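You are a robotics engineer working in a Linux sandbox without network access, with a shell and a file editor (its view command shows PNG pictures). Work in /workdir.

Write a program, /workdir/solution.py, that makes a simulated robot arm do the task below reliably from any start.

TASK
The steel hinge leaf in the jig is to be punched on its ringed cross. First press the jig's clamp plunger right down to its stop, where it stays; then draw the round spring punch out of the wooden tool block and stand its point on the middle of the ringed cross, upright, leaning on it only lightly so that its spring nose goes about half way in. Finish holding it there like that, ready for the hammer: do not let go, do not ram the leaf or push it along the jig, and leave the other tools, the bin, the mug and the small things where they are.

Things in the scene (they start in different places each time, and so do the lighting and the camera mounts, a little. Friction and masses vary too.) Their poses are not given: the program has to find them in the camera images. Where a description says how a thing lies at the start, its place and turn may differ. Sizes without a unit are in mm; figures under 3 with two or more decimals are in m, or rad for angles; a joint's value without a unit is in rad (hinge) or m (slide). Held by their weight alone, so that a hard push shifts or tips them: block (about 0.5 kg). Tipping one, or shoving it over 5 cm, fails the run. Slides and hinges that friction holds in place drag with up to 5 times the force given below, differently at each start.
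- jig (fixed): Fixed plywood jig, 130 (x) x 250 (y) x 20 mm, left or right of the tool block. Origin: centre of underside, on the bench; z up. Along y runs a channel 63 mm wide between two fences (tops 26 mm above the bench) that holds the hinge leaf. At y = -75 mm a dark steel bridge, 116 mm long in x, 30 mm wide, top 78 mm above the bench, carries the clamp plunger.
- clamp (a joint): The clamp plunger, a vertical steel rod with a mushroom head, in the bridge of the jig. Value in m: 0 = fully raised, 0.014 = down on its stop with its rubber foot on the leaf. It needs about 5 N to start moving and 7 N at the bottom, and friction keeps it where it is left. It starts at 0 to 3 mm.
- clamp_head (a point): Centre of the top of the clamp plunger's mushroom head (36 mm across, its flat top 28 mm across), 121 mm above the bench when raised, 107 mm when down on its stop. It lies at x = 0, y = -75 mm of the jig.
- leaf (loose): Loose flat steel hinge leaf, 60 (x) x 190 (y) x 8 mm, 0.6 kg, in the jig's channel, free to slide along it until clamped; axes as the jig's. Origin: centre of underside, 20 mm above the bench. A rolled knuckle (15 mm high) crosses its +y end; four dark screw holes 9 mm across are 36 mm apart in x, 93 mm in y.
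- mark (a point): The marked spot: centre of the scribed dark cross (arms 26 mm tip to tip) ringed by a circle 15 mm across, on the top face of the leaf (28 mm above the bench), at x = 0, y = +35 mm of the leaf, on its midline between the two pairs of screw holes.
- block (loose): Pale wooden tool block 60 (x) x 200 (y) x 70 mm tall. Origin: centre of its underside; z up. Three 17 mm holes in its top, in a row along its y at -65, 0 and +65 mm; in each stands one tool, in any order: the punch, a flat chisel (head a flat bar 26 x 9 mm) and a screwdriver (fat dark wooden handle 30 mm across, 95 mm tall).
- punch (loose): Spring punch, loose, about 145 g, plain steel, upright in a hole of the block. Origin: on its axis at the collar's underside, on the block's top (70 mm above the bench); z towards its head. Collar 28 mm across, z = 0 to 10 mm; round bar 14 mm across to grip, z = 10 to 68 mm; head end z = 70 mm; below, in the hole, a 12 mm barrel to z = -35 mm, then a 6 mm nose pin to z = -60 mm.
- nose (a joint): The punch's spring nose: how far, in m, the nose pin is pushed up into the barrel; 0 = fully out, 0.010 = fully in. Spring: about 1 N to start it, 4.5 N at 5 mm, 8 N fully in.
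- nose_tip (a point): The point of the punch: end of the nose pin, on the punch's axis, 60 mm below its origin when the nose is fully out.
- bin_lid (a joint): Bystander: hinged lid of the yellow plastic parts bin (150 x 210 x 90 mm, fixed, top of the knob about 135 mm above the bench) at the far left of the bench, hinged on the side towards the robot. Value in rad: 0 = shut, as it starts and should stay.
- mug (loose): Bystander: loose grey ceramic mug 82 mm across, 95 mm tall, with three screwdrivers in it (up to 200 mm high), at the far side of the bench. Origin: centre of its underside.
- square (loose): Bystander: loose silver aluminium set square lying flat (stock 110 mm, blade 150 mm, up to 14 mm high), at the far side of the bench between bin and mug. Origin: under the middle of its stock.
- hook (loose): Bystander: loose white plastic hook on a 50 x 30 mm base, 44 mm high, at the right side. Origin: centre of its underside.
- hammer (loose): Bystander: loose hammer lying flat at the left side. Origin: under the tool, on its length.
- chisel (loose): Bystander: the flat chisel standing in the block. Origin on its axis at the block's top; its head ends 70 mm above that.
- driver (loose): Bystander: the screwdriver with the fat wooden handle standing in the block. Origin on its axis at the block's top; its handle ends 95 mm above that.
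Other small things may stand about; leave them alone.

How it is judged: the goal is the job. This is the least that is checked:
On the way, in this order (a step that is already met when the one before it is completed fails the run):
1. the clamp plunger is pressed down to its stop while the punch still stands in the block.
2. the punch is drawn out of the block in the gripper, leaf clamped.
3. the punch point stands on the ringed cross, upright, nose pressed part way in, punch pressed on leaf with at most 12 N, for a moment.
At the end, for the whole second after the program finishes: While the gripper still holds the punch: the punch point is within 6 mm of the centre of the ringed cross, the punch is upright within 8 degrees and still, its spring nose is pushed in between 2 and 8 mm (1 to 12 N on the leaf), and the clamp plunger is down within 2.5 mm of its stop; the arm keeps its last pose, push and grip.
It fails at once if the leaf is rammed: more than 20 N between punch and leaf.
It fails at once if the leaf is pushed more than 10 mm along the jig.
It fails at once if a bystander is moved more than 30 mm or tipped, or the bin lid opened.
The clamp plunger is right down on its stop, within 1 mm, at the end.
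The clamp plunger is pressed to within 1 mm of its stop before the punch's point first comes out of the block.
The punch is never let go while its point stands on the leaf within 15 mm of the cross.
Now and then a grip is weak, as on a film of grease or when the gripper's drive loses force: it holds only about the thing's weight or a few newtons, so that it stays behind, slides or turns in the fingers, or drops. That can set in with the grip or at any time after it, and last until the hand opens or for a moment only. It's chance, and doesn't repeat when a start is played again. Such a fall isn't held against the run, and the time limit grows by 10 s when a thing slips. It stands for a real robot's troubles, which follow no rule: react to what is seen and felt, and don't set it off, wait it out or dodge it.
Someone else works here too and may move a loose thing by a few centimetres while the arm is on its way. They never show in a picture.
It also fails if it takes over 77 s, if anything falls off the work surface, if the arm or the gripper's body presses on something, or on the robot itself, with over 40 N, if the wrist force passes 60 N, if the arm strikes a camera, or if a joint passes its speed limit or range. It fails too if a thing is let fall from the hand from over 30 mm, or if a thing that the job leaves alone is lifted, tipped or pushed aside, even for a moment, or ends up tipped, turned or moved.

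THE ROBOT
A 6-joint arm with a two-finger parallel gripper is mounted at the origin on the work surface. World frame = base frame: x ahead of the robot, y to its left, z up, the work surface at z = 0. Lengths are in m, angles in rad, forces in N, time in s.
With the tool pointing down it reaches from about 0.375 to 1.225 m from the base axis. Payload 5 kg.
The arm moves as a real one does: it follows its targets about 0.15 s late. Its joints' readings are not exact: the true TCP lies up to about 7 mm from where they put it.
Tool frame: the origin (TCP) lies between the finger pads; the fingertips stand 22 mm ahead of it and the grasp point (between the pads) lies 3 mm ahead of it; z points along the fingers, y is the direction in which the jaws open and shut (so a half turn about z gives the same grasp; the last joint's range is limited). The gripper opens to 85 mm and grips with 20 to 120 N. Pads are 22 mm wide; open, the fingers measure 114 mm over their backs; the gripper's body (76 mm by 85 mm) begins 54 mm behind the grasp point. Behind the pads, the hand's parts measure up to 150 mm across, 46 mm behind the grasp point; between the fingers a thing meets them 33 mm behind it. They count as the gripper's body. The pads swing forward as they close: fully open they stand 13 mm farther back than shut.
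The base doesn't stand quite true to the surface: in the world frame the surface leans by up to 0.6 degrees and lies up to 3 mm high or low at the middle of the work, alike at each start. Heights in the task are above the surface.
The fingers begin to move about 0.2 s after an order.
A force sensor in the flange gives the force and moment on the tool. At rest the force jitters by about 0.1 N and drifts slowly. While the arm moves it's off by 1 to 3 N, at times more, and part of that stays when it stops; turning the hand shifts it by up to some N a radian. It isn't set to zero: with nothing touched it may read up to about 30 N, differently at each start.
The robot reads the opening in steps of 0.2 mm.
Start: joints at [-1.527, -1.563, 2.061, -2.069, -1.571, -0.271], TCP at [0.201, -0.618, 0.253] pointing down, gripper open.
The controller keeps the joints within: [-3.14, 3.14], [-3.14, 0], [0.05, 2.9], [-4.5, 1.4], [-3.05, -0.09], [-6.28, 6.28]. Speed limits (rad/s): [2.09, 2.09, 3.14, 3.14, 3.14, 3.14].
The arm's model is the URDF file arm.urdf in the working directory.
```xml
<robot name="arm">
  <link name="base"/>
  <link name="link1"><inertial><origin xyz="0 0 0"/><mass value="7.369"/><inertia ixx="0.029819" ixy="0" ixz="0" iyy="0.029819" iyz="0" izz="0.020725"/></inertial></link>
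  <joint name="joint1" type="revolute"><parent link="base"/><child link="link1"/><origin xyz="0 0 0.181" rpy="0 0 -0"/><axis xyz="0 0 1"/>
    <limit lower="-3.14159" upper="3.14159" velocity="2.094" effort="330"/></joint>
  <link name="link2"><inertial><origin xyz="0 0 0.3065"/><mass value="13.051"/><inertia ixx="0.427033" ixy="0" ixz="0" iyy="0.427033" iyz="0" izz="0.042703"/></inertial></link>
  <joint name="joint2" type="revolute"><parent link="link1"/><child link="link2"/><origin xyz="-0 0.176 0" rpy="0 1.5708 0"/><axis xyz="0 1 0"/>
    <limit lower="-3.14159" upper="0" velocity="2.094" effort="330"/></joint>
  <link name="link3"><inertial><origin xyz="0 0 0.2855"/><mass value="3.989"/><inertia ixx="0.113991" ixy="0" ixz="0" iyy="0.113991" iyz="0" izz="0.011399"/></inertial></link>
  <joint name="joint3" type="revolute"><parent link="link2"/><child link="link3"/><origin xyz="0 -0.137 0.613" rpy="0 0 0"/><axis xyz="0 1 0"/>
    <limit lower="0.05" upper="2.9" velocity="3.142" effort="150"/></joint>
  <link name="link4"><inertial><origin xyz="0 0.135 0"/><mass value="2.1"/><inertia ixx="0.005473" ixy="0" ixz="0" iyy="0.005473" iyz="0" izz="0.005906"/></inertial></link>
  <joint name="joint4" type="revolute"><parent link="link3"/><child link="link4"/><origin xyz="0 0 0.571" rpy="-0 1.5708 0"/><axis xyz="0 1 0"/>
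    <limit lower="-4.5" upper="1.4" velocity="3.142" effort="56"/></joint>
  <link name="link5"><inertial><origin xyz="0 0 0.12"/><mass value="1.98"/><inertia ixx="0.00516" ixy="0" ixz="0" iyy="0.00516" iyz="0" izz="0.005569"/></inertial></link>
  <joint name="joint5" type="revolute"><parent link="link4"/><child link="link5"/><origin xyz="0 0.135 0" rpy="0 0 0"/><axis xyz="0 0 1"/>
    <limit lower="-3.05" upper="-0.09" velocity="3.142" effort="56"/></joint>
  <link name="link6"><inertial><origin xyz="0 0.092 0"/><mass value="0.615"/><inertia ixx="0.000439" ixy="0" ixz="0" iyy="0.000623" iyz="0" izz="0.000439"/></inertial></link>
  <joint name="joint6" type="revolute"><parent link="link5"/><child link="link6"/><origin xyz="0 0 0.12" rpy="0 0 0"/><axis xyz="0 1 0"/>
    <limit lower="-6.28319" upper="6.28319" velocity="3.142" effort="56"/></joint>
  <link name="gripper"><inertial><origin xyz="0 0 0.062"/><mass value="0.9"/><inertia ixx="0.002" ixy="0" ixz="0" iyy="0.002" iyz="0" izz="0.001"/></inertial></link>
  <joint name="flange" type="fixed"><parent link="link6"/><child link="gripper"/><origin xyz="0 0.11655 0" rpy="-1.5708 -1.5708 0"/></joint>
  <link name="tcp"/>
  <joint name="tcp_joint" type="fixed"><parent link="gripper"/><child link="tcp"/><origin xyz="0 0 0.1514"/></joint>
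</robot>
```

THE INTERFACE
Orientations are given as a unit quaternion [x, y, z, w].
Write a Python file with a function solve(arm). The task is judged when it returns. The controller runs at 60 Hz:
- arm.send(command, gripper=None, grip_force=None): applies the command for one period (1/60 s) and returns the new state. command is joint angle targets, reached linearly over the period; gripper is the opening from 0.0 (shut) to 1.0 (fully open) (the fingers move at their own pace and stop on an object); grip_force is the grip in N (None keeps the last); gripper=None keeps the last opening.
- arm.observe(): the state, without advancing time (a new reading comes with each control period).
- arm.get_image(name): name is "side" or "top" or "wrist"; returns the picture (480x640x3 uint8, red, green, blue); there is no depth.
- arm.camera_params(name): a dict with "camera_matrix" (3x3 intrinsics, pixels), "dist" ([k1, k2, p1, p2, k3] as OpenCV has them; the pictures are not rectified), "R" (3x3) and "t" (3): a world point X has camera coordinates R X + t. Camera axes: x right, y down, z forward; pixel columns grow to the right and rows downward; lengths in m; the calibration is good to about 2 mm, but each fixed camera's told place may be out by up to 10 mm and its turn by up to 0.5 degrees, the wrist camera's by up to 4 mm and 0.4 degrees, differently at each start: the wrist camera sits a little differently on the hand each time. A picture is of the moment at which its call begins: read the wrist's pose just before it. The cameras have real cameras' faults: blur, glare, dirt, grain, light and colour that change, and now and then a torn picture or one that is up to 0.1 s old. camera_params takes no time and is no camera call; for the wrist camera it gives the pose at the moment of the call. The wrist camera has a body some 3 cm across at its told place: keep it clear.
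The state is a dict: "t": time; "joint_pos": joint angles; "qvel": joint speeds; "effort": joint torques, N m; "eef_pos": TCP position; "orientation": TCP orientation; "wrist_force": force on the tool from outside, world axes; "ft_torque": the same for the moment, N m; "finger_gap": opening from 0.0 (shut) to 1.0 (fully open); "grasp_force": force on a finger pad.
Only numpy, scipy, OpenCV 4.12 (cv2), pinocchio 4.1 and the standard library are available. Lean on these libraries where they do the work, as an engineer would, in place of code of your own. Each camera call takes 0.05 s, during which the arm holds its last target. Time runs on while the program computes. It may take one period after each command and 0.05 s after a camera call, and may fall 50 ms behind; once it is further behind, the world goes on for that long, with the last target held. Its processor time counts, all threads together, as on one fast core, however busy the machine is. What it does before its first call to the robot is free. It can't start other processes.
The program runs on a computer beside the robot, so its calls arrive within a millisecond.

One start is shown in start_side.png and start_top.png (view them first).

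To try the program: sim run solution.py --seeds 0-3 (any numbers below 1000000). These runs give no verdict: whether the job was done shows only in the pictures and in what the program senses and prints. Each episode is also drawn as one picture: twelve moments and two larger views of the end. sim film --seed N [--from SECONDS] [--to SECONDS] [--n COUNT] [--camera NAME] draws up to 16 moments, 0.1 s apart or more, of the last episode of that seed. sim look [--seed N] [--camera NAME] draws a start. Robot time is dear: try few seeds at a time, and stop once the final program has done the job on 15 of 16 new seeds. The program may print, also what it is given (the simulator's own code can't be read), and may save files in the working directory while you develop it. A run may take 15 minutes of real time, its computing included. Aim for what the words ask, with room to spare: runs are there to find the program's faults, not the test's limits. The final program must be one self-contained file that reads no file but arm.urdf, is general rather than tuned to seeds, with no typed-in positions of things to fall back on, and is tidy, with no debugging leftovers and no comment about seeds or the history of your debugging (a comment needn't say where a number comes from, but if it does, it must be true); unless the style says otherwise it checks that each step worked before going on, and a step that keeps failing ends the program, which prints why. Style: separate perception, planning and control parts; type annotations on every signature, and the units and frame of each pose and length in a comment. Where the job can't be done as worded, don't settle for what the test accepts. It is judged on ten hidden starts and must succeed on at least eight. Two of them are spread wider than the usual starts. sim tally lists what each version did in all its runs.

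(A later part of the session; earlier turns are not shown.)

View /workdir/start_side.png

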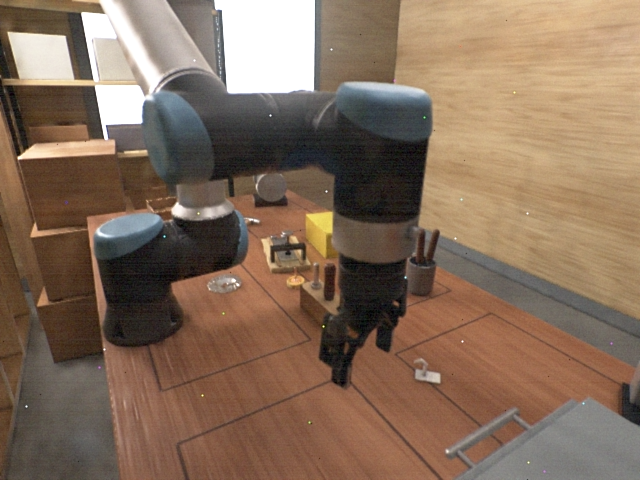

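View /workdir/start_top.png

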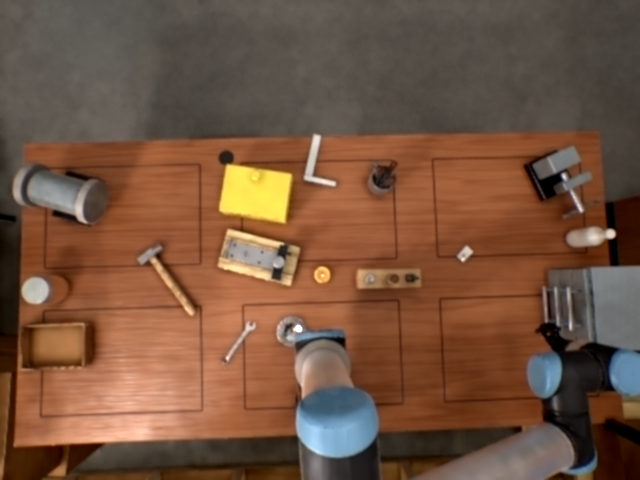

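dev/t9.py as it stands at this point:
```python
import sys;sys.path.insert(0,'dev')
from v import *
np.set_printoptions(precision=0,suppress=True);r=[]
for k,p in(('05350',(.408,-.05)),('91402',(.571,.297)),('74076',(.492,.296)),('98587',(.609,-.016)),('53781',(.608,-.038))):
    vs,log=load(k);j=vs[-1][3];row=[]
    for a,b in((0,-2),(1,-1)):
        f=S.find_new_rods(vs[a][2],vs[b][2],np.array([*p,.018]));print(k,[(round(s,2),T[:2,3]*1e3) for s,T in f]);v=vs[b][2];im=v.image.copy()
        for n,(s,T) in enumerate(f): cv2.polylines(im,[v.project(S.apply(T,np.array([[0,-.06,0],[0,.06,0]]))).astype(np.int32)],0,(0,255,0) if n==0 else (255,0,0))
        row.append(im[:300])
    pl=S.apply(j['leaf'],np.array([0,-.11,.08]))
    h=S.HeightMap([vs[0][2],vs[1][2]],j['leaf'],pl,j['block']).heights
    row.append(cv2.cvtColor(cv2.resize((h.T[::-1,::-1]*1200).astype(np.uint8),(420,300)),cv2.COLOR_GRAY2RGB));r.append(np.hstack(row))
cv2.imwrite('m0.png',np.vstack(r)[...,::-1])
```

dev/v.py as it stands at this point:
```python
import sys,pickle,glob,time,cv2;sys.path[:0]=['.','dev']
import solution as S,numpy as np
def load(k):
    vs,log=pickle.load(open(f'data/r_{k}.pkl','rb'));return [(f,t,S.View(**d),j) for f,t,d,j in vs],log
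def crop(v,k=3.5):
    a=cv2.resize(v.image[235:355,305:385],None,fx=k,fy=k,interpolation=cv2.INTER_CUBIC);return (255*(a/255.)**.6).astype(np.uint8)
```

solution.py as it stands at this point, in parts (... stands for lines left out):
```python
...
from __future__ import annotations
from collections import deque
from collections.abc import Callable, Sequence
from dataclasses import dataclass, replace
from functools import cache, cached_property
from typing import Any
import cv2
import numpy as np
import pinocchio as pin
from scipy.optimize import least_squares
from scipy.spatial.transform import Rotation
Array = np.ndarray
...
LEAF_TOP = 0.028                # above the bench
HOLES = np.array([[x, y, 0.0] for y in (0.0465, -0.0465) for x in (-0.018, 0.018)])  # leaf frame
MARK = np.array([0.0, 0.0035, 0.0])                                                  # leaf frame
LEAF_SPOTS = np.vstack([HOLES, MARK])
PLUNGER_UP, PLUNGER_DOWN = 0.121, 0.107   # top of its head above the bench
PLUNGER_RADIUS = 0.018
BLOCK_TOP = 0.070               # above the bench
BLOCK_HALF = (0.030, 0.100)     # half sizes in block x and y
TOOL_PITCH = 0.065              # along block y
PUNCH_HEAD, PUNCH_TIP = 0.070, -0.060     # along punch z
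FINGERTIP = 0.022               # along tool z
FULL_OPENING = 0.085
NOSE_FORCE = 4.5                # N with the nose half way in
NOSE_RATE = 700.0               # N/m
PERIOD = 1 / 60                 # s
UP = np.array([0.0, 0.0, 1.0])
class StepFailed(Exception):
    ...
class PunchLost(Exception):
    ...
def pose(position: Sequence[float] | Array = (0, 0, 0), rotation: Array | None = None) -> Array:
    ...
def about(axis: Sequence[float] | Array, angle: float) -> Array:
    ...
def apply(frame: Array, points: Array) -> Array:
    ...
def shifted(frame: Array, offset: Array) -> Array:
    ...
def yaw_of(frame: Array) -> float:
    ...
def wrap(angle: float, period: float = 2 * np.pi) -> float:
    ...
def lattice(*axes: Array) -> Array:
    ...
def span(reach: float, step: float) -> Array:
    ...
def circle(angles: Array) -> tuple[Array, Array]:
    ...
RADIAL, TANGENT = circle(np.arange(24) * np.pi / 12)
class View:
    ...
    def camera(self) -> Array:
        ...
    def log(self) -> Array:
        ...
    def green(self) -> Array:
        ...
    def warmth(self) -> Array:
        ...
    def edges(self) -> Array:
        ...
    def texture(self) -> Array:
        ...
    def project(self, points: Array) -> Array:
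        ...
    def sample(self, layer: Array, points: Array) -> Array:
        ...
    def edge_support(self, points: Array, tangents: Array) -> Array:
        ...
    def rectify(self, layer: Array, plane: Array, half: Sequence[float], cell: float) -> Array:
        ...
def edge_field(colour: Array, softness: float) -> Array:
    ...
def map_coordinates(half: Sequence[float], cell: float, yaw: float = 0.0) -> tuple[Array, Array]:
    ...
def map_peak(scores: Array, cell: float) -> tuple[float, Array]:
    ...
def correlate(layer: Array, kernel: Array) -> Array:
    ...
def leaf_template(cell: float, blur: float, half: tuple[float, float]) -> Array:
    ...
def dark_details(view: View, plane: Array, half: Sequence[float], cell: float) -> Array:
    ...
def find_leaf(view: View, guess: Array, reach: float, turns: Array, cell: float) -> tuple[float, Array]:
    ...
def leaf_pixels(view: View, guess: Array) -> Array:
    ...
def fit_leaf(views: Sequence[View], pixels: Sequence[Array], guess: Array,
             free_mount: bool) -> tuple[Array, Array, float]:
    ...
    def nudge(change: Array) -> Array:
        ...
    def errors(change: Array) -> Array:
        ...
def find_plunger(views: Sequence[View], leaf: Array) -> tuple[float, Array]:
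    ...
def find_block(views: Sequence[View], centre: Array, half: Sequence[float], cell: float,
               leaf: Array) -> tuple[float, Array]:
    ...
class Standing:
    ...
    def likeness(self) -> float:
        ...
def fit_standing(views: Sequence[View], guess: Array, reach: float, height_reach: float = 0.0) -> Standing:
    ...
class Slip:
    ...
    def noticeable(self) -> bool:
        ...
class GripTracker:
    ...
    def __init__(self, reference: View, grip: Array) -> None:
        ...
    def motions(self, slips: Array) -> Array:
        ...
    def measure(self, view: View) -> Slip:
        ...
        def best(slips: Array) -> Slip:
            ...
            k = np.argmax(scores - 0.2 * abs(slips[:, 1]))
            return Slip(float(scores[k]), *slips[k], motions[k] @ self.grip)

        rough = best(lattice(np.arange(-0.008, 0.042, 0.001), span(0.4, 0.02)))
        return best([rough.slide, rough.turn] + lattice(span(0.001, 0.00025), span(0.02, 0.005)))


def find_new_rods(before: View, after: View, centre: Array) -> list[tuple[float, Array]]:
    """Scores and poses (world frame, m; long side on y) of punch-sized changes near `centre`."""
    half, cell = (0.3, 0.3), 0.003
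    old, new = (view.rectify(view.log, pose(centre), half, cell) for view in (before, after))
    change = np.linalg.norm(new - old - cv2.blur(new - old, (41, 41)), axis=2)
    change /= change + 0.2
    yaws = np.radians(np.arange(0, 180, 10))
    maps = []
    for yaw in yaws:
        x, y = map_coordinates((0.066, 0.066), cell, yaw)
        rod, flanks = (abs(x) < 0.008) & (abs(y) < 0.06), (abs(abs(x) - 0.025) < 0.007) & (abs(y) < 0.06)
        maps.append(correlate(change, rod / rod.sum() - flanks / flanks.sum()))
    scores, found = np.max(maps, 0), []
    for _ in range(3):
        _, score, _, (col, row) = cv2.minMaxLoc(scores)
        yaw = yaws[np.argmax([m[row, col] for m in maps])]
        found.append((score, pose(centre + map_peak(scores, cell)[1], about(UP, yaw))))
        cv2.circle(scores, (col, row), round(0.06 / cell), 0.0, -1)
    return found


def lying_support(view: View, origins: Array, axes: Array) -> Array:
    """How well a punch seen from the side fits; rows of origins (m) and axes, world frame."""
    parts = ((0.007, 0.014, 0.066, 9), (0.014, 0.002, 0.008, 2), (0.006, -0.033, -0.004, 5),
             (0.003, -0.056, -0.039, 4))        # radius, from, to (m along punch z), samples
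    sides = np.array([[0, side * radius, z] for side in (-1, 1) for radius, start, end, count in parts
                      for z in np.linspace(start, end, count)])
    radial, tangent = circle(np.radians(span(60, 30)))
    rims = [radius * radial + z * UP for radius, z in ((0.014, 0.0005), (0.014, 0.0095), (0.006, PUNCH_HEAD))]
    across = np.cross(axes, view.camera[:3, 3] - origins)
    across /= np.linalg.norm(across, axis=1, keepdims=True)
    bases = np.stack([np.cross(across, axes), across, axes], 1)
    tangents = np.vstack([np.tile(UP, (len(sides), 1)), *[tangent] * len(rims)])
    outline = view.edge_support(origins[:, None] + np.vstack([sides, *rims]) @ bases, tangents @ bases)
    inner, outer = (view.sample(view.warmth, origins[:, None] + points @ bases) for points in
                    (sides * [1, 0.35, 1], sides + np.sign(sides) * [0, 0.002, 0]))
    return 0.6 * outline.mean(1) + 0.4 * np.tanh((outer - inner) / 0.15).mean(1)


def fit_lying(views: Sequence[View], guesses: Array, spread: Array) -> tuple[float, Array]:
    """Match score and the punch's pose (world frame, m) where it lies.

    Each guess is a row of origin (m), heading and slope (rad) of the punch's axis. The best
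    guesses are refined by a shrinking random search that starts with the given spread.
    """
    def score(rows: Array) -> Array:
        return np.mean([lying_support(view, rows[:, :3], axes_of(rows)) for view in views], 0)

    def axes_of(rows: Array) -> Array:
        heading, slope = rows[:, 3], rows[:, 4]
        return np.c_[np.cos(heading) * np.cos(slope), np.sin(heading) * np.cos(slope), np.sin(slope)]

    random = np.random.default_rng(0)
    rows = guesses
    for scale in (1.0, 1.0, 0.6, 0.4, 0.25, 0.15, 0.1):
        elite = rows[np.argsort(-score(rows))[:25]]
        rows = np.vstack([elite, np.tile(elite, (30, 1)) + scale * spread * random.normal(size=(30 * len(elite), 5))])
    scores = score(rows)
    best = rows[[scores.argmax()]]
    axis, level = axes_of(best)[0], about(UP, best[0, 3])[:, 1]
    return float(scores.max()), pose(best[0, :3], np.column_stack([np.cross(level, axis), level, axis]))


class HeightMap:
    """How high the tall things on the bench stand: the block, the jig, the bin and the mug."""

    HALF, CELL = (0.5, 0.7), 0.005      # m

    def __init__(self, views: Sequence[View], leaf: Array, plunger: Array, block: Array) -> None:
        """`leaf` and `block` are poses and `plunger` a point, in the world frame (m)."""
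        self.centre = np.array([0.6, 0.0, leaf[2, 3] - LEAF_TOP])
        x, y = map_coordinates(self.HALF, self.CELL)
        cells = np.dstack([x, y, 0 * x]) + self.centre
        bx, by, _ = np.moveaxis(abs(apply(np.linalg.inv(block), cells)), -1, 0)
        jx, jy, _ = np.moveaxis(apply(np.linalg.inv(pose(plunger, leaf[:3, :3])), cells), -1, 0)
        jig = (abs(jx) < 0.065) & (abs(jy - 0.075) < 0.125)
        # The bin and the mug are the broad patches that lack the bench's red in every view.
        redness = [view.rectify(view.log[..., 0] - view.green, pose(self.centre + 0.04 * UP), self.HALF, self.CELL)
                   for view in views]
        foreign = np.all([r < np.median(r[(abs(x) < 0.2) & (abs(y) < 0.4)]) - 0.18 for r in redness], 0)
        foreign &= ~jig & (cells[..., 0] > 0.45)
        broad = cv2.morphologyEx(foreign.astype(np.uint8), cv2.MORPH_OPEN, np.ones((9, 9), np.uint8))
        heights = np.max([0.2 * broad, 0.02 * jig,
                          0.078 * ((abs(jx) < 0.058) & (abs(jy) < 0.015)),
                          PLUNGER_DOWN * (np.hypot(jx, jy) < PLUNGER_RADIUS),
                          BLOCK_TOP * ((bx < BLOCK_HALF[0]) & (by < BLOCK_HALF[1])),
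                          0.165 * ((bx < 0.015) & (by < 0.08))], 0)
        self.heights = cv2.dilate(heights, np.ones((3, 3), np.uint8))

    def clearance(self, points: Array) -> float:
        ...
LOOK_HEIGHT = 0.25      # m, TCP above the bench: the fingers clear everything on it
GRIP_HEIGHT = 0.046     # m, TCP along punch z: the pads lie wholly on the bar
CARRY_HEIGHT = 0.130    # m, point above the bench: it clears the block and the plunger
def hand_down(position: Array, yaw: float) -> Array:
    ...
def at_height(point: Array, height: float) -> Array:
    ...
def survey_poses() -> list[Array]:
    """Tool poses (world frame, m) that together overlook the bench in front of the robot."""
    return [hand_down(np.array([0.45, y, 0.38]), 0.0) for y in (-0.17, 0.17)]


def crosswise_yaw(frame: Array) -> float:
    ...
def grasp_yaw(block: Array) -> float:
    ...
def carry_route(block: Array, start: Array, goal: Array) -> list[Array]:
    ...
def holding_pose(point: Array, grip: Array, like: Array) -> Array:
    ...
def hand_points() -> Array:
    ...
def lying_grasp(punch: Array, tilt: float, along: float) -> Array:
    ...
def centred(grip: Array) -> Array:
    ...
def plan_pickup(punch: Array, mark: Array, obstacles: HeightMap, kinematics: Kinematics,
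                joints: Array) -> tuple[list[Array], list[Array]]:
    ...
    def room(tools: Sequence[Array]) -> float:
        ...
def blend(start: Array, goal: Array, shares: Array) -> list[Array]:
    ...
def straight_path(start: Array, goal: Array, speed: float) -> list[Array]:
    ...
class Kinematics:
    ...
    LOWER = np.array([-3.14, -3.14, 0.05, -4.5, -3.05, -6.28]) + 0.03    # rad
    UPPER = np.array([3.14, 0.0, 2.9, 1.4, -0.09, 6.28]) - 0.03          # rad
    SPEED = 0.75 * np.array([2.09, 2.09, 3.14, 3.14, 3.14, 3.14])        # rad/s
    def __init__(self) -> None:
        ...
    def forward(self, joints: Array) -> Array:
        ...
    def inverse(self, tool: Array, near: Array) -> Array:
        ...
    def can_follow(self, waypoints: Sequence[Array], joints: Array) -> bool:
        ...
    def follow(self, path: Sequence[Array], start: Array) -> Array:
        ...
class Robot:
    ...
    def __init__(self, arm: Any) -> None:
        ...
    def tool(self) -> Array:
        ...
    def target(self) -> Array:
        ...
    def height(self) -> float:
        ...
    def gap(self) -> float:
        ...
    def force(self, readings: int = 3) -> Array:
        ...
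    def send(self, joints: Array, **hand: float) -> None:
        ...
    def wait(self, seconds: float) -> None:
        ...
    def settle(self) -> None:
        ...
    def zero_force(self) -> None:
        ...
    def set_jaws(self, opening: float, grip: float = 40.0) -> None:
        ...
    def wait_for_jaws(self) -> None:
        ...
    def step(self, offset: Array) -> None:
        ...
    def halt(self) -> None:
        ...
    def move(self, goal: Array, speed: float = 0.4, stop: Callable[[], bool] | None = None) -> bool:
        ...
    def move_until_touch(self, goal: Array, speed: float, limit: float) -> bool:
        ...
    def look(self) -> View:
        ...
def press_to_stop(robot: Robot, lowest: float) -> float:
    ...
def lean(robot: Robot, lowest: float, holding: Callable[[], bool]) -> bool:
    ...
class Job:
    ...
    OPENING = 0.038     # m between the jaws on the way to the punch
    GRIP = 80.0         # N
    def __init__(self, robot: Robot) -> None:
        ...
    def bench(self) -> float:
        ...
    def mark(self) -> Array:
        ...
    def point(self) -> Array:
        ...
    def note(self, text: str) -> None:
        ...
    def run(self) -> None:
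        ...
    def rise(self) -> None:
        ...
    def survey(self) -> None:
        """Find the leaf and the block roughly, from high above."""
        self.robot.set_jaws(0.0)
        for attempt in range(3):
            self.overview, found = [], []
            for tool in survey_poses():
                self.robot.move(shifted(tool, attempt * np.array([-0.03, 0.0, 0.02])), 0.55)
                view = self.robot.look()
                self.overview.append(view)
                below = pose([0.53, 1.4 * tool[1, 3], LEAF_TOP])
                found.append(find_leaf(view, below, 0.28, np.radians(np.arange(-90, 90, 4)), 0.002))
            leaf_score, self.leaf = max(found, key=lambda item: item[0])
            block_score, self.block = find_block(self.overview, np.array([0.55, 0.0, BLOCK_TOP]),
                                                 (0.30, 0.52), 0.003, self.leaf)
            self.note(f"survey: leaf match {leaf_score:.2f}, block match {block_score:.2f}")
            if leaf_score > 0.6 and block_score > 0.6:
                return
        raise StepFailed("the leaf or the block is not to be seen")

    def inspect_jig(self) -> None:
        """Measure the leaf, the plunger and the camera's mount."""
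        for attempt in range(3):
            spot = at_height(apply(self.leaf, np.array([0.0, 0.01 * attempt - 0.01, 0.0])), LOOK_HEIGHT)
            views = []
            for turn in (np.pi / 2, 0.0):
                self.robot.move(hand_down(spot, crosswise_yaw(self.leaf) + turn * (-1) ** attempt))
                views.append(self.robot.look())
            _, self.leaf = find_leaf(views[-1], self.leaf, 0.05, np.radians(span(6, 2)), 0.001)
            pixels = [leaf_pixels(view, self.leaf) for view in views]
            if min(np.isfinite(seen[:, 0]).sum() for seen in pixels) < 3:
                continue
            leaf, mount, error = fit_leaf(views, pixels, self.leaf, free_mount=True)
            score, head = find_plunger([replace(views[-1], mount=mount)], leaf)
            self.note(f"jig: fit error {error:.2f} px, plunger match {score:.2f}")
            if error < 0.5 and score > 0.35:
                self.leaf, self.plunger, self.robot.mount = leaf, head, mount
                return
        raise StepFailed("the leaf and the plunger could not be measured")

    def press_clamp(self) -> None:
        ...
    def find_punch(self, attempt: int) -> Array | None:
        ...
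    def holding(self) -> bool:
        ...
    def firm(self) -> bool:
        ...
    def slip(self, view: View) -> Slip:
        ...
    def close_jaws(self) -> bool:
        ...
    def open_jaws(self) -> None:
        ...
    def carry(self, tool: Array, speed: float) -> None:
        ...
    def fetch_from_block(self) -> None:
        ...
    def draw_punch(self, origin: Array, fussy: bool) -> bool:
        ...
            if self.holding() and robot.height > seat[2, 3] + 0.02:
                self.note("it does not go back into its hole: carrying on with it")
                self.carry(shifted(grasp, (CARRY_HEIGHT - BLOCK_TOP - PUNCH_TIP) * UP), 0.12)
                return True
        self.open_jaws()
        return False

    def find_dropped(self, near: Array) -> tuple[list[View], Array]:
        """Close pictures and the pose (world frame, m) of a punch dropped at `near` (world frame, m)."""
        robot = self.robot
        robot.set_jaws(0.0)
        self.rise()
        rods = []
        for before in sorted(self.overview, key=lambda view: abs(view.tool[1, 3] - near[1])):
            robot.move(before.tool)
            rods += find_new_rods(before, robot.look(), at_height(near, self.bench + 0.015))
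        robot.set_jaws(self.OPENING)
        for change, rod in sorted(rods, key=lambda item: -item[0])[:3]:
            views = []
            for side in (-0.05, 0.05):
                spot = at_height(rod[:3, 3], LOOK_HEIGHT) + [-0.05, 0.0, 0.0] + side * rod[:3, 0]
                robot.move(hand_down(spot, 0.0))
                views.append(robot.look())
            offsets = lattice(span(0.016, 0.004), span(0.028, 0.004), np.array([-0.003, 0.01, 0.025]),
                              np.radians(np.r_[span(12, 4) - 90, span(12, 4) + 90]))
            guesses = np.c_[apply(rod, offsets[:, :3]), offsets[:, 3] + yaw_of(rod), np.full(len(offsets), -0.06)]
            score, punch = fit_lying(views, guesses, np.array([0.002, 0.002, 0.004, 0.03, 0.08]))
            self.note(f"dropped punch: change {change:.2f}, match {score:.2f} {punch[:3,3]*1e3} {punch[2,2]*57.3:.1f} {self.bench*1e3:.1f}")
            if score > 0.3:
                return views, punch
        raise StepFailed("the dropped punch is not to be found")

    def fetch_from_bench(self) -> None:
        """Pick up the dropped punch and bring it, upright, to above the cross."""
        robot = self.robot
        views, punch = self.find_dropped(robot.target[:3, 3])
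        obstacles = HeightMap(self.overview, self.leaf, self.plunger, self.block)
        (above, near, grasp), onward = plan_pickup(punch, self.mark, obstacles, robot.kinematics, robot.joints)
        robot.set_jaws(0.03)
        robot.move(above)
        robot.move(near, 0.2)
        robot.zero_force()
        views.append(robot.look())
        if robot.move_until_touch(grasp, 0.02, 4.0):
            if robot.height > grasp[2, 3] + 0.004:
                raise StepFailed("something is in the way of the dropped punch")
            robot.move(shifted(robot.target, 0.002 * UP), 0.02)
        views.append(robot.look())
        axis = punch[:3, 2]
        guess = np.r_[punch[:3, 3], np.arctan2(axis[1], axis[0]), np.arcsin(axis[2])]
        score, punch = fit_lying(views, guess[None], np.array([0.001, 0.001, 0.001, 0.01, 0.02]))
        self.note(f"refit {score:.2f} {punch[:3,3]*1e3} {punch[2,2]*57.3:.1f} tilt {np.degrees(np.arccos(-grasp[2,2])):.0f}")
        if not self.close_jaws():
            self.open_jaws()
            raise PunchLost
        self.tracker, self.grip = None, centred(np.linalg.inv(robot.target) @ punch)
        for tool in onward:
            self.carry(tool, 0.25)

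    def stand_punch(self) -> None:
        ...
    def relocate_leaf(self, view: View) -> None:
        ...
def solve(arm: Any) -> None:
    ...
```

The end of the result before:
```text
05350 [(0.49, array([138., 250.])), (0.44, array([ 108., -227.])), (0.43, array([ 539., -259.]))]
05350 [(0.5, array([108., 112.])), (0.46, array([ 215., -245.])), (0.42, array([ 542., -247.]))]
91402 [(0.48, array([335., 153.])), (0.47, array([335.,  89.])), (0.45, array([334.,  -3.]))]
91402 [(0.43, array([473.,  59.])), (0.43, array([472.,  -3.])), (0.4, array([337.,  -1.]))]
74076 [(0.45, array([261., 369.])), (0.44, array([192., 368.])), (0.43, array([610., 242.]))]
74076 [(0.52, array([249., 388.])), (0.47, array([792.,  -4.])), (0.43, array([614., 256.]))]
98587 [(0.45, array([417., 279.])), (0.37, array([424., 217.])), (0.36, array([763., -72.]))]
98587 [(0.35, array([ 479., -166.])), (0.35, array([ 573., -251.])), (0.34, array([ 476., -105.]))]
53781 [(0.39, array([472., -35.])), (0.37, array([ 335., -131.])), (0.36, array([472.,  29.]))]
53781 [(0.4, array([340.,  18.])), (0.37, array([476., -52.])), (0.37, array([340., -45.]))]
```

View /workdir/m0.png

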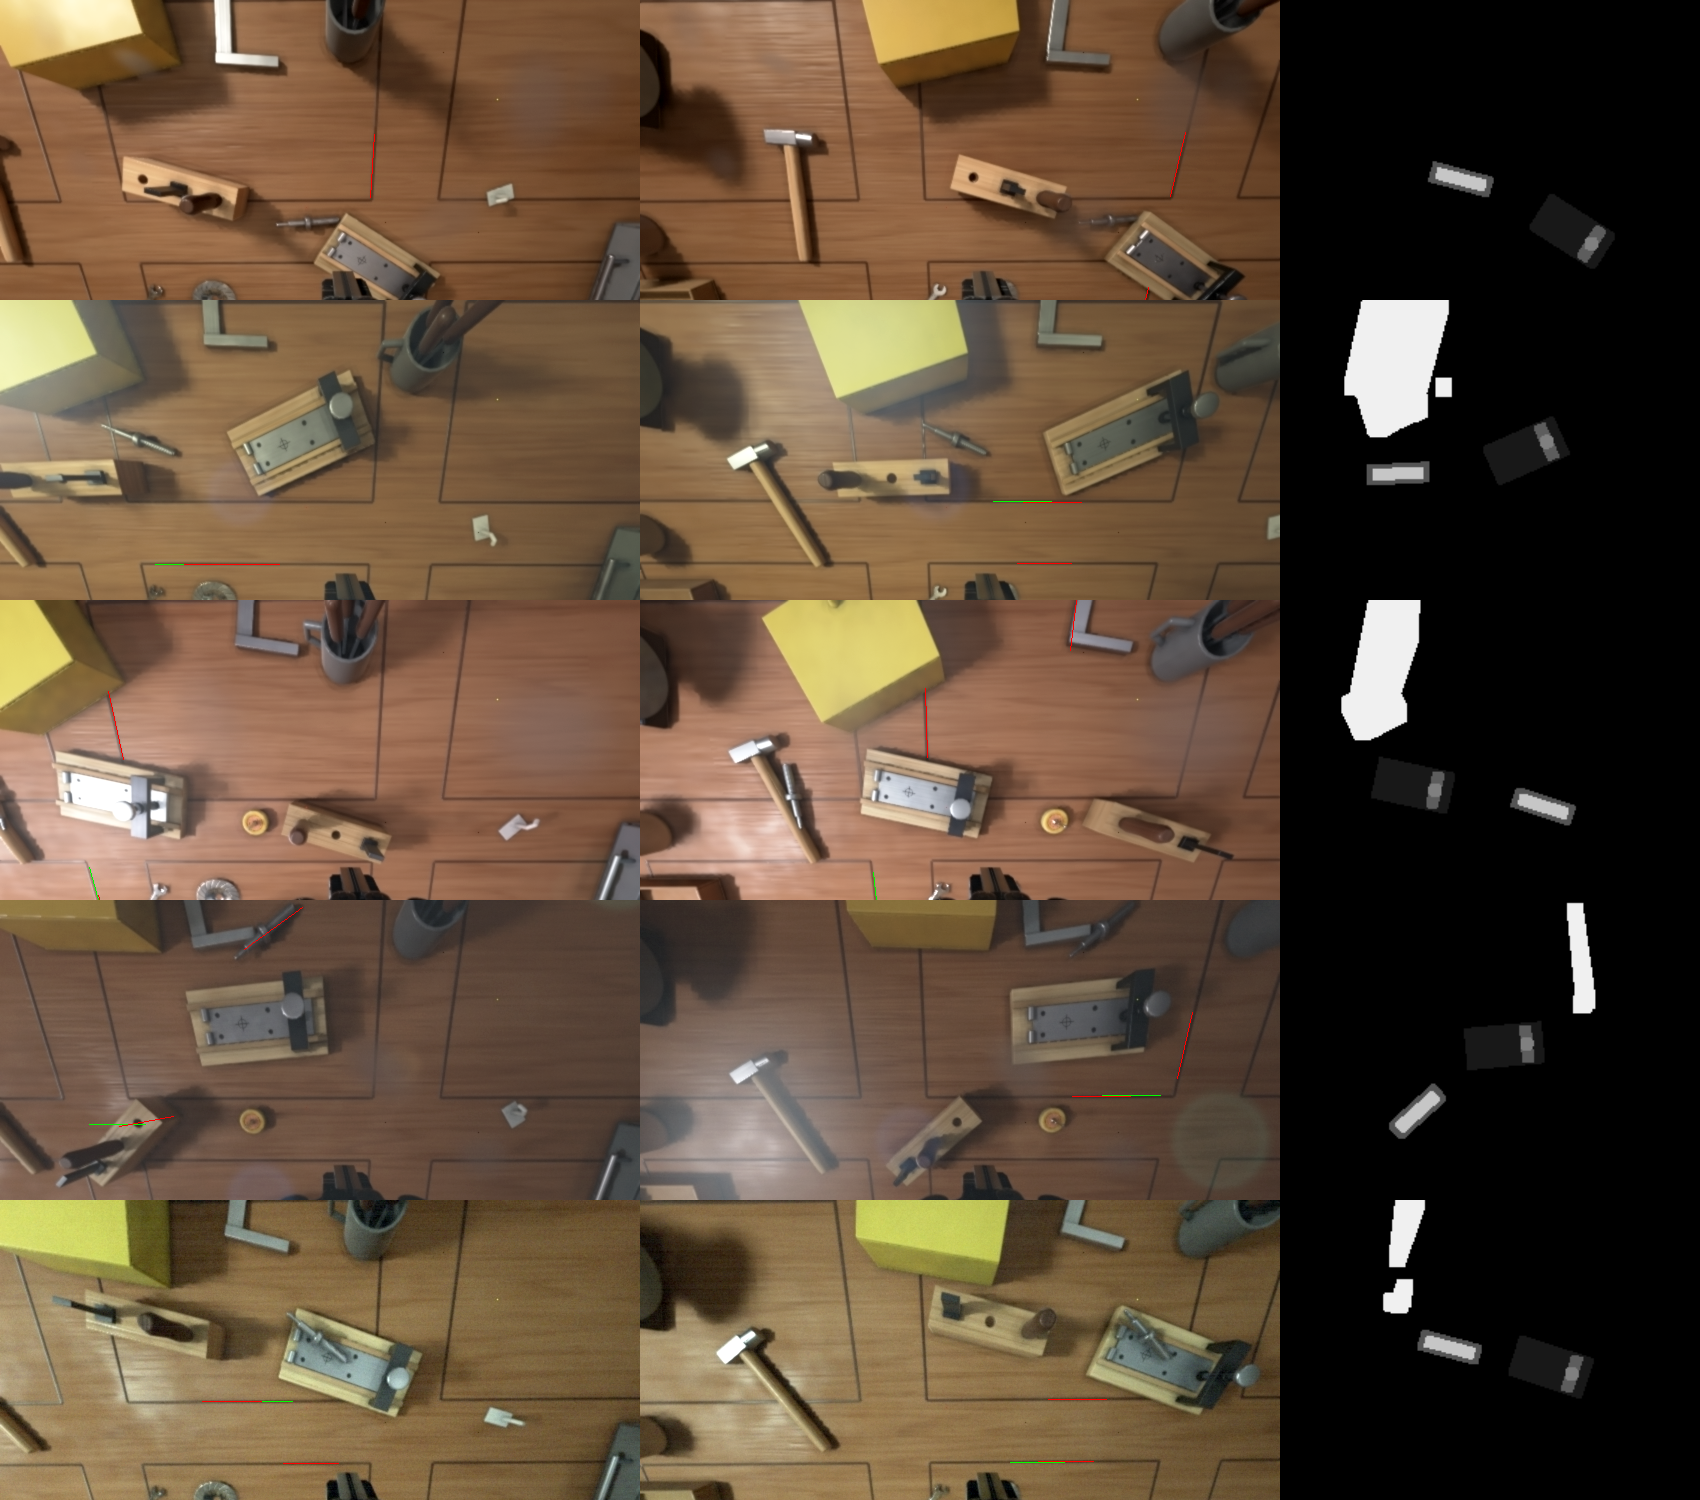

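```bash
cd /workdir; python - <<'E'
s=open('solution.py').read()
s=s.replace('''for view in (before, after))
    change''','''
                for view in (replace(before, mount=after.mount), after))
    change''').replace("pose(centre), half, cell) \n","pose(centre), half, cell)\n")
i=s.index("        # The bin and the mug are");j=s.index("        foreign &= ~jig")
s=s[:i]+'''        # The bin and the mug are the broad patches that lack the bench's hue in every view.
        foreign = np.ones(x.shape, bool)
        for view in views:
            hue = np.diff(view.rectify(view.log, pose(self.centre + 0.04 * UP), self.HALF, self.CELL), axis=2)
            bench = np.median(hue[(abs(x + 0.05) < 0.2) & (abs(y) < 0.4)], 0)
            foreign &= np.linalg.norm(hue - bench, axis=2) > 0.45 * np.linalg.norm(bench)
'''+s[j:]
s=s.replace("np.array([0.45, y, 0.38])","np.array([0.47, y, 0.42])")
s=s.replace('''        for attempt in range(3):
            self.overview, found = [], []''','''        for ahead in (0.0, -0.06, 0.06):
            self.overview, found = [], []''').replace("shifted(tool, attempt * np.array([-0.03, 0.0, 0.02]))","shifted(tool, np.array([ahead, 0.0, 0.0]))")
open('solution.py','w').write(s)
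E
python dev/t9.py
```

View /workdir/m0.png

```text
05350 [(0.46, array([514., 242.])), (0.38, array([ 422., -130.])), (0.28, array([495., 179.]))]
05350 [(0.43, array([501., 139.])), (0.35, array([ 427., -132.])), (0.27, array([455.,  96.]))]
91402 [(0.46, array([589., 179.])), (0.37, array([511., 360.])), (0.35, array([517., 423.]))]
91402 [(0.44, array([512., 304.])), (0.4, array([589., 188.])), (0.24, array([520., 364.]))]
74076 [(0.39, array([501., 569.])), (0.32, array([453., 223.])), (0.26, array([464., 494.]))]
74076 [(0.34, array([487., 519.])), (0.25, array([425., 536.])), (0.22, array([458., 463.]))]
98587 [(0.52, array([419., 248.])), (0.34, array([763., -70.])), (0.27, array([429., 187.]))]
98587 [(0.32, array([873., -94.])), (0.3, array([754., -27.])), (0.29, array([ 641., -164.]))]
53781 [(0.43, array([629., 262.])), (0.35, array([621., 201.])), (0.28, array([ 597., -150.]))]
53781 [(0.38, array([627.,  96.])), (0.35, array([ 524., -338.])), (0.29, array([ 596., -169.]))]
```

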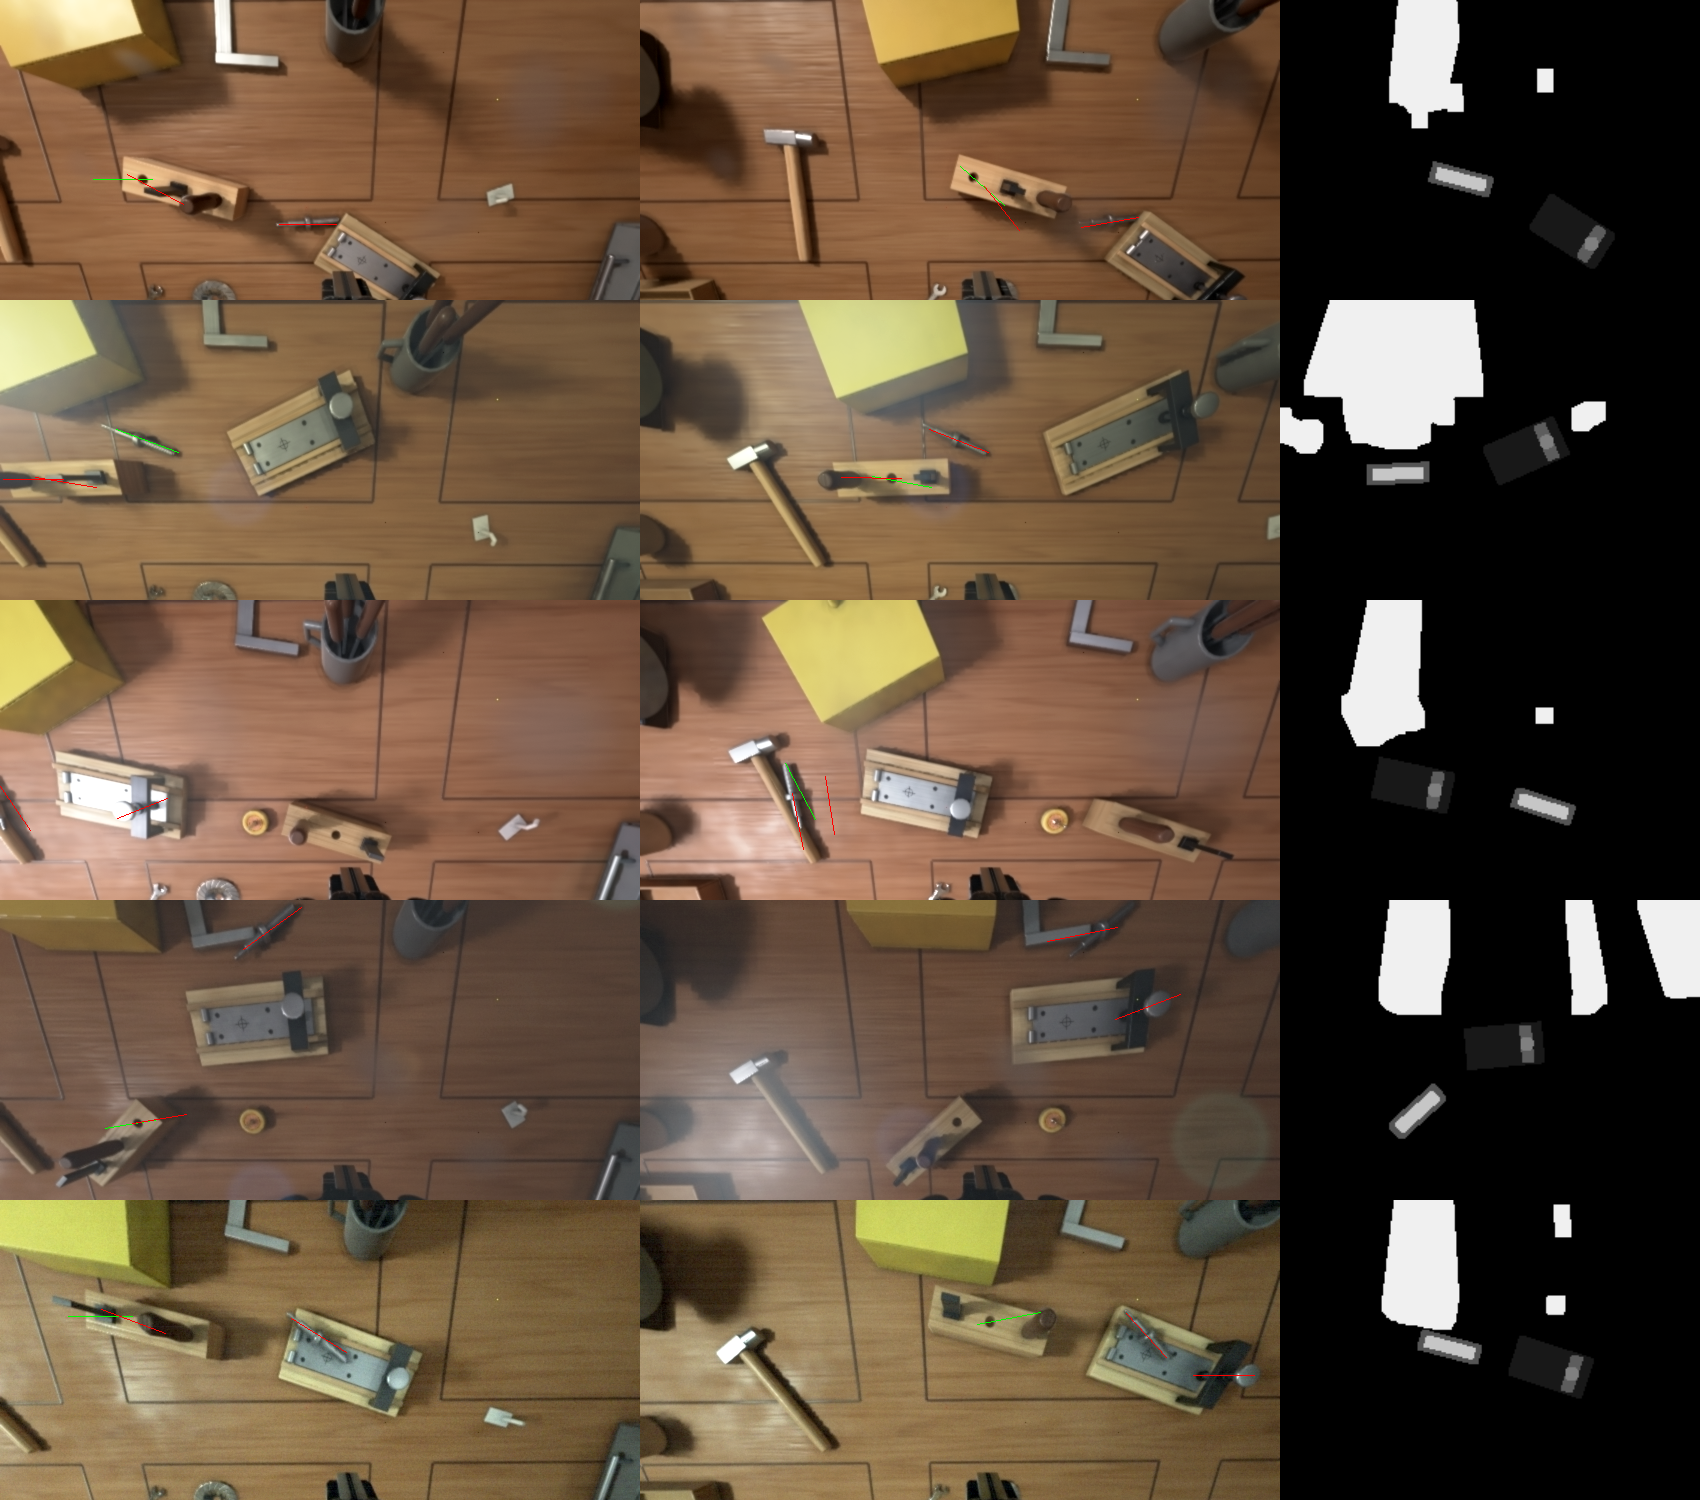

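```bash
cd /workdir; python - <<'E'
s=open('solution.py').read()
i=s.index('def find_new_rods');j=s.index('def lying_support')
s=s[:i]+'''def find_new_rods(before: Sequence[View], after: Sequence[View], centre: Array) -> list[Array]:
    """Poses (world frame, m; long side on y) of punch-sized changes on which all views agree.

    Searches about `centre` (world frame, m), at its height.
    """
    half, cell = (0.3, 0.36), 0.003
    changes = []
    for old, new in zip(before, after):
        difference = new.rectify(new.log - old.log, pose(centre), half, cell)
        changes.append(np.linalg.norm(difference - cv2.blur(difference, (41, 41)), axis=2))
    change = np.min(changes, 0)
    change /= change + 0.2
    yaws = np.radians(np.arange(0, 180, 10))
    maps = []
    for yaw in yaws:
        x, y = map_coordinates((0.066, 0.066), cell, yaw)
        rod, flanks = (abs(x) < 0.008) & (abs(y) < 0.06), (abs(abs(x) - 0.025) < 0.007) & (abs(y) < 0.06)
        maps.append(correlate(change, rod / rod.sum() - flanks / flanks.sum()))
    scores, rods = np.max(maps, 0), []
    for _ in range(2):
        col, row = cv2.minMaxLoc(scores)[3]
        yaw = yaws[np.argmax([m[row, col] for m in maps])]
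        rods.append(pose(centre + map_peak(scores, cell)[1], about(UP, yaw)))
        cv2.circle(scores, (col, row), round(0.08 / cell), 0.0, -1)
    return rods


'''+s[j:]
i=s.index('def fit_lying');j=s.index('class HeightMap')
s=s[:i]+'''def fit_lying(views: Sequence[View], guesses: Array, spread: float) -> tuple[float, Array]:
    """Match score and pose (world frame, m) of the lying punch.

    The best of the guessed poses (n, 4, 4) are refined by a shrinking random search that
    starts with steps of about `spread` (m) at the punch's ends.
    """
    def axes_of(ends: Array) -> Array:
        axes = ends[:, 1] - ends[:, 0]
        return axes / np.linalg.norm(axes, axis=1, keepdims=True)

    def scores_of(ends: Array) -> Array:
        origins, axes = ends.mean(1).astype(np.float32), axes_of(ends).astype(np.float32)
        return np.mean([lying_support(view, origins, axes) for view in views], 0)

    random = np.random.default_rng(0)
    ends = guesses[:, None, :3, 3] + np.array([[-0.05], [0.05]]) * guesses[:, None, :3, 2]
    for scale in (1.0, 1.0, 0.7, 0.5, 0.35, 0.25, 0.15, 0.1):
        elite = ends[np.argsort(-scores_of(ends))[:20]]
        steps = scale * spread * np.array([1, 1, 2]) * random.normal(size=(30, len(elite), 2, 3))
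        ends = np.concatenate([elite, *(elite + steps)])
    scores = scores_of(ends)
    best = ends[[scores.argmax()]]
    rotation, _ = Rotation.align_vectors(axes_of(best), [UP])
    return float(scores.max()), pose(best[0].mean(0), rotation.as_matrix())


def find_lying(before: Sequence[View], after: Sequence[View], centre: Array) -> tuple[float, Array]:
    """Match score and rough pose (world frame, m) of a punch that has newly come to lie there.

    It is sought on the bench and on the jig about `centre`, a point on the bench (world frame, m).
    """
    ways = [pose([x, y, 0.0], about(UP, turn) @ about([1, 0, 0], np.pi / 2))
            for x, y, turn in lattice(span(0.009, 0.003), span(0.032, 0.004),
                                      np.radians(np.r_[span(12, 4), span(12, 4) + 180]))]
    found = []
    for height in (0.012, 0.036):
        for rod in find_new_rods(before, after, centre + height * UP):
            score, punch = fit_lying(after, rod @ np.array(ways), 0.002)
            earlier = np.mean([lying_support(replace(old, mount=new.mount), punch[None, :3, 3], punch[None, :3, 2])
                               for old, new in zip(before, after)])
            found.append((score - max(0.0, float(earlier)), punch))
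    return max(found, key=lambda item: item[0])


'''+s[j:]
s=s.replace("> 0.45 * np.linalg.norm(bench)","> 0.55 * np.linalg.norm(bench)")
s=s.replace("        heights = np.max([0.2 * broad,","        heights = np.max([0.2 * cv2.dilate(broad, np.ones((7, 7), np.uint8)),")
i=s.index('    def find_dropped');j=s.index('    def fetch_from_bench')
s=s[:i]+'''    def find_dropped(self) -> tuple[list[View], Array]:
        """Close pictures of the dropped punch, and its pose (world frame, m)."""
        robot = self.robot
        below = at_height(robot.target[:3, 3], self.bench)
        robot.set_jaws(0.0)
        self.rise()
        before = sorted(self.overview, key=lambda view: abs(view.tool[1, 3] - below[1]))
        after = []
        for view in before:
            robot.move(view.tool, 0.55)
            after.append(robot.look())
        rough, punch = find_lying(before, after, below)
        robot.set_jaws(0.03)
        across = np.cross(punch[:3, 2], UP)
        views = []
        for side in (-0.05, 0.05):
            robot.move(hand_down(at_height(punch[:3, 3] + side * across, LOOK_HEIGHT) - [0.04, 0.0, 0.0], 0.0))
            views.append(robot.look())
        ways = [pose([0.0, 0.0, z], about([1, 0, 0], flip))
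                for z, flip in lattice(span(0.02, 0.002), np.array([0.0, np.pi]))]
        score, punch = fit_lying(views, punch @ np.array(ways), 0.003)
        self.note(f"dropped punch: match {rough:.2f} from afar, {score:.2f} from near {punch[:3,3]*1e3} {punch[2,2]*57.3:.1f} {self.bench*1e3:.1f}")
        if score < 0.25:
            raise StepFailed("the dropped punch is not to be found")
        return views, punch

'''+s[j:]
s=s.replace("self.find_dropped(robot.target[:3, 3])","self.find_dropped()").replace("        robot.set_jaws(0.03)\n        robot.move(above)","        robot.move(above)")
i=s.index("        axis = punch[:3, 2]\n        guess =");j=s.index('        self.note(f"refit')
s=s[:i]+"        score, punch = fit_lying(views, punch[None], 0.001)\n"+s[j:]
open('solution.py','w').write(s)
E
cat > dev/t9.py <<'E'
import sys;sys.path.insert(0,'dev')
from v import *
np.set_printoptions(precision=0,suppress=True);r=[]
def draw(v,T,n=110,k=3):
    c=np.clip((v.project(T[:3,3])-n/2).astype(int),0,[640-n,480-n]);a=cv2.resize(v.image[c[1]:c[1]+n,c[0]:c[0]+n],None,fx=k,fy=k,interpolation=cv2.INTER_CUBIC)
    ax=T[:3,2];ac=np.cross(ax,v.camera[:3,3]-T[:3,3]);ac/=np.linalg.norm(ac)
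    for rr,z0,z1 in((.007,.01,.07),(.014,0,.01),(.006,-.035,0),(.003,-.06,-.035)):
        for z in np.linspace(z0,z1,5):
            for s in(-1,1): cv2.circle(a,tuple(((v.project(T[:3,3]+z*ax+s*rr*ac)-c+.5)*k).astype(int).tolist()),1,(0,255,0),-1)
    return a
if __name__=='__main__':
  for k,p in(('05350',(.408,-.05)),('91402',(.571,.297)),('74076',(.492,.296)),('98587',(.609,-.016)),('53781',(.608,-.038))):
    vs,log=load(k);j=vs[-1][3];t=time.time();A=[vs[-2][2],vs[-1][2]]
    s,T=S.find_lying([vs[0][2],vs[1][2]],A,np.array([*p,j['leaf'][2,3]-.028]));print(k,round(s,2),T[:3,3]*1e3,T[2,2]*57,time.time()-t)
    r.append(np.vstack([draw(v,T) for v in A]))
  cv2.imwrite('m0.png',np.hstack(r)[...,::-1])
E
python dev/t9.py
```

View /workdir/m0.png

```text
05350 0.62 [ 429. -123.   12.] -5.050185998829257 0.9435551166534424
91402 0.58 [592. 194.  25.] -6.477955499483122 0.6642324924468994
74076 0.32 [473. 544.   9.] -1.1376282552781936 0.676337718963623
98587 0.48 [756. -50.  18.] -4.336537500468956 0.6690804958343506
53781 0.36 [ 595. -145.   54.] -7.03252252486485 0.6525299549102783
```

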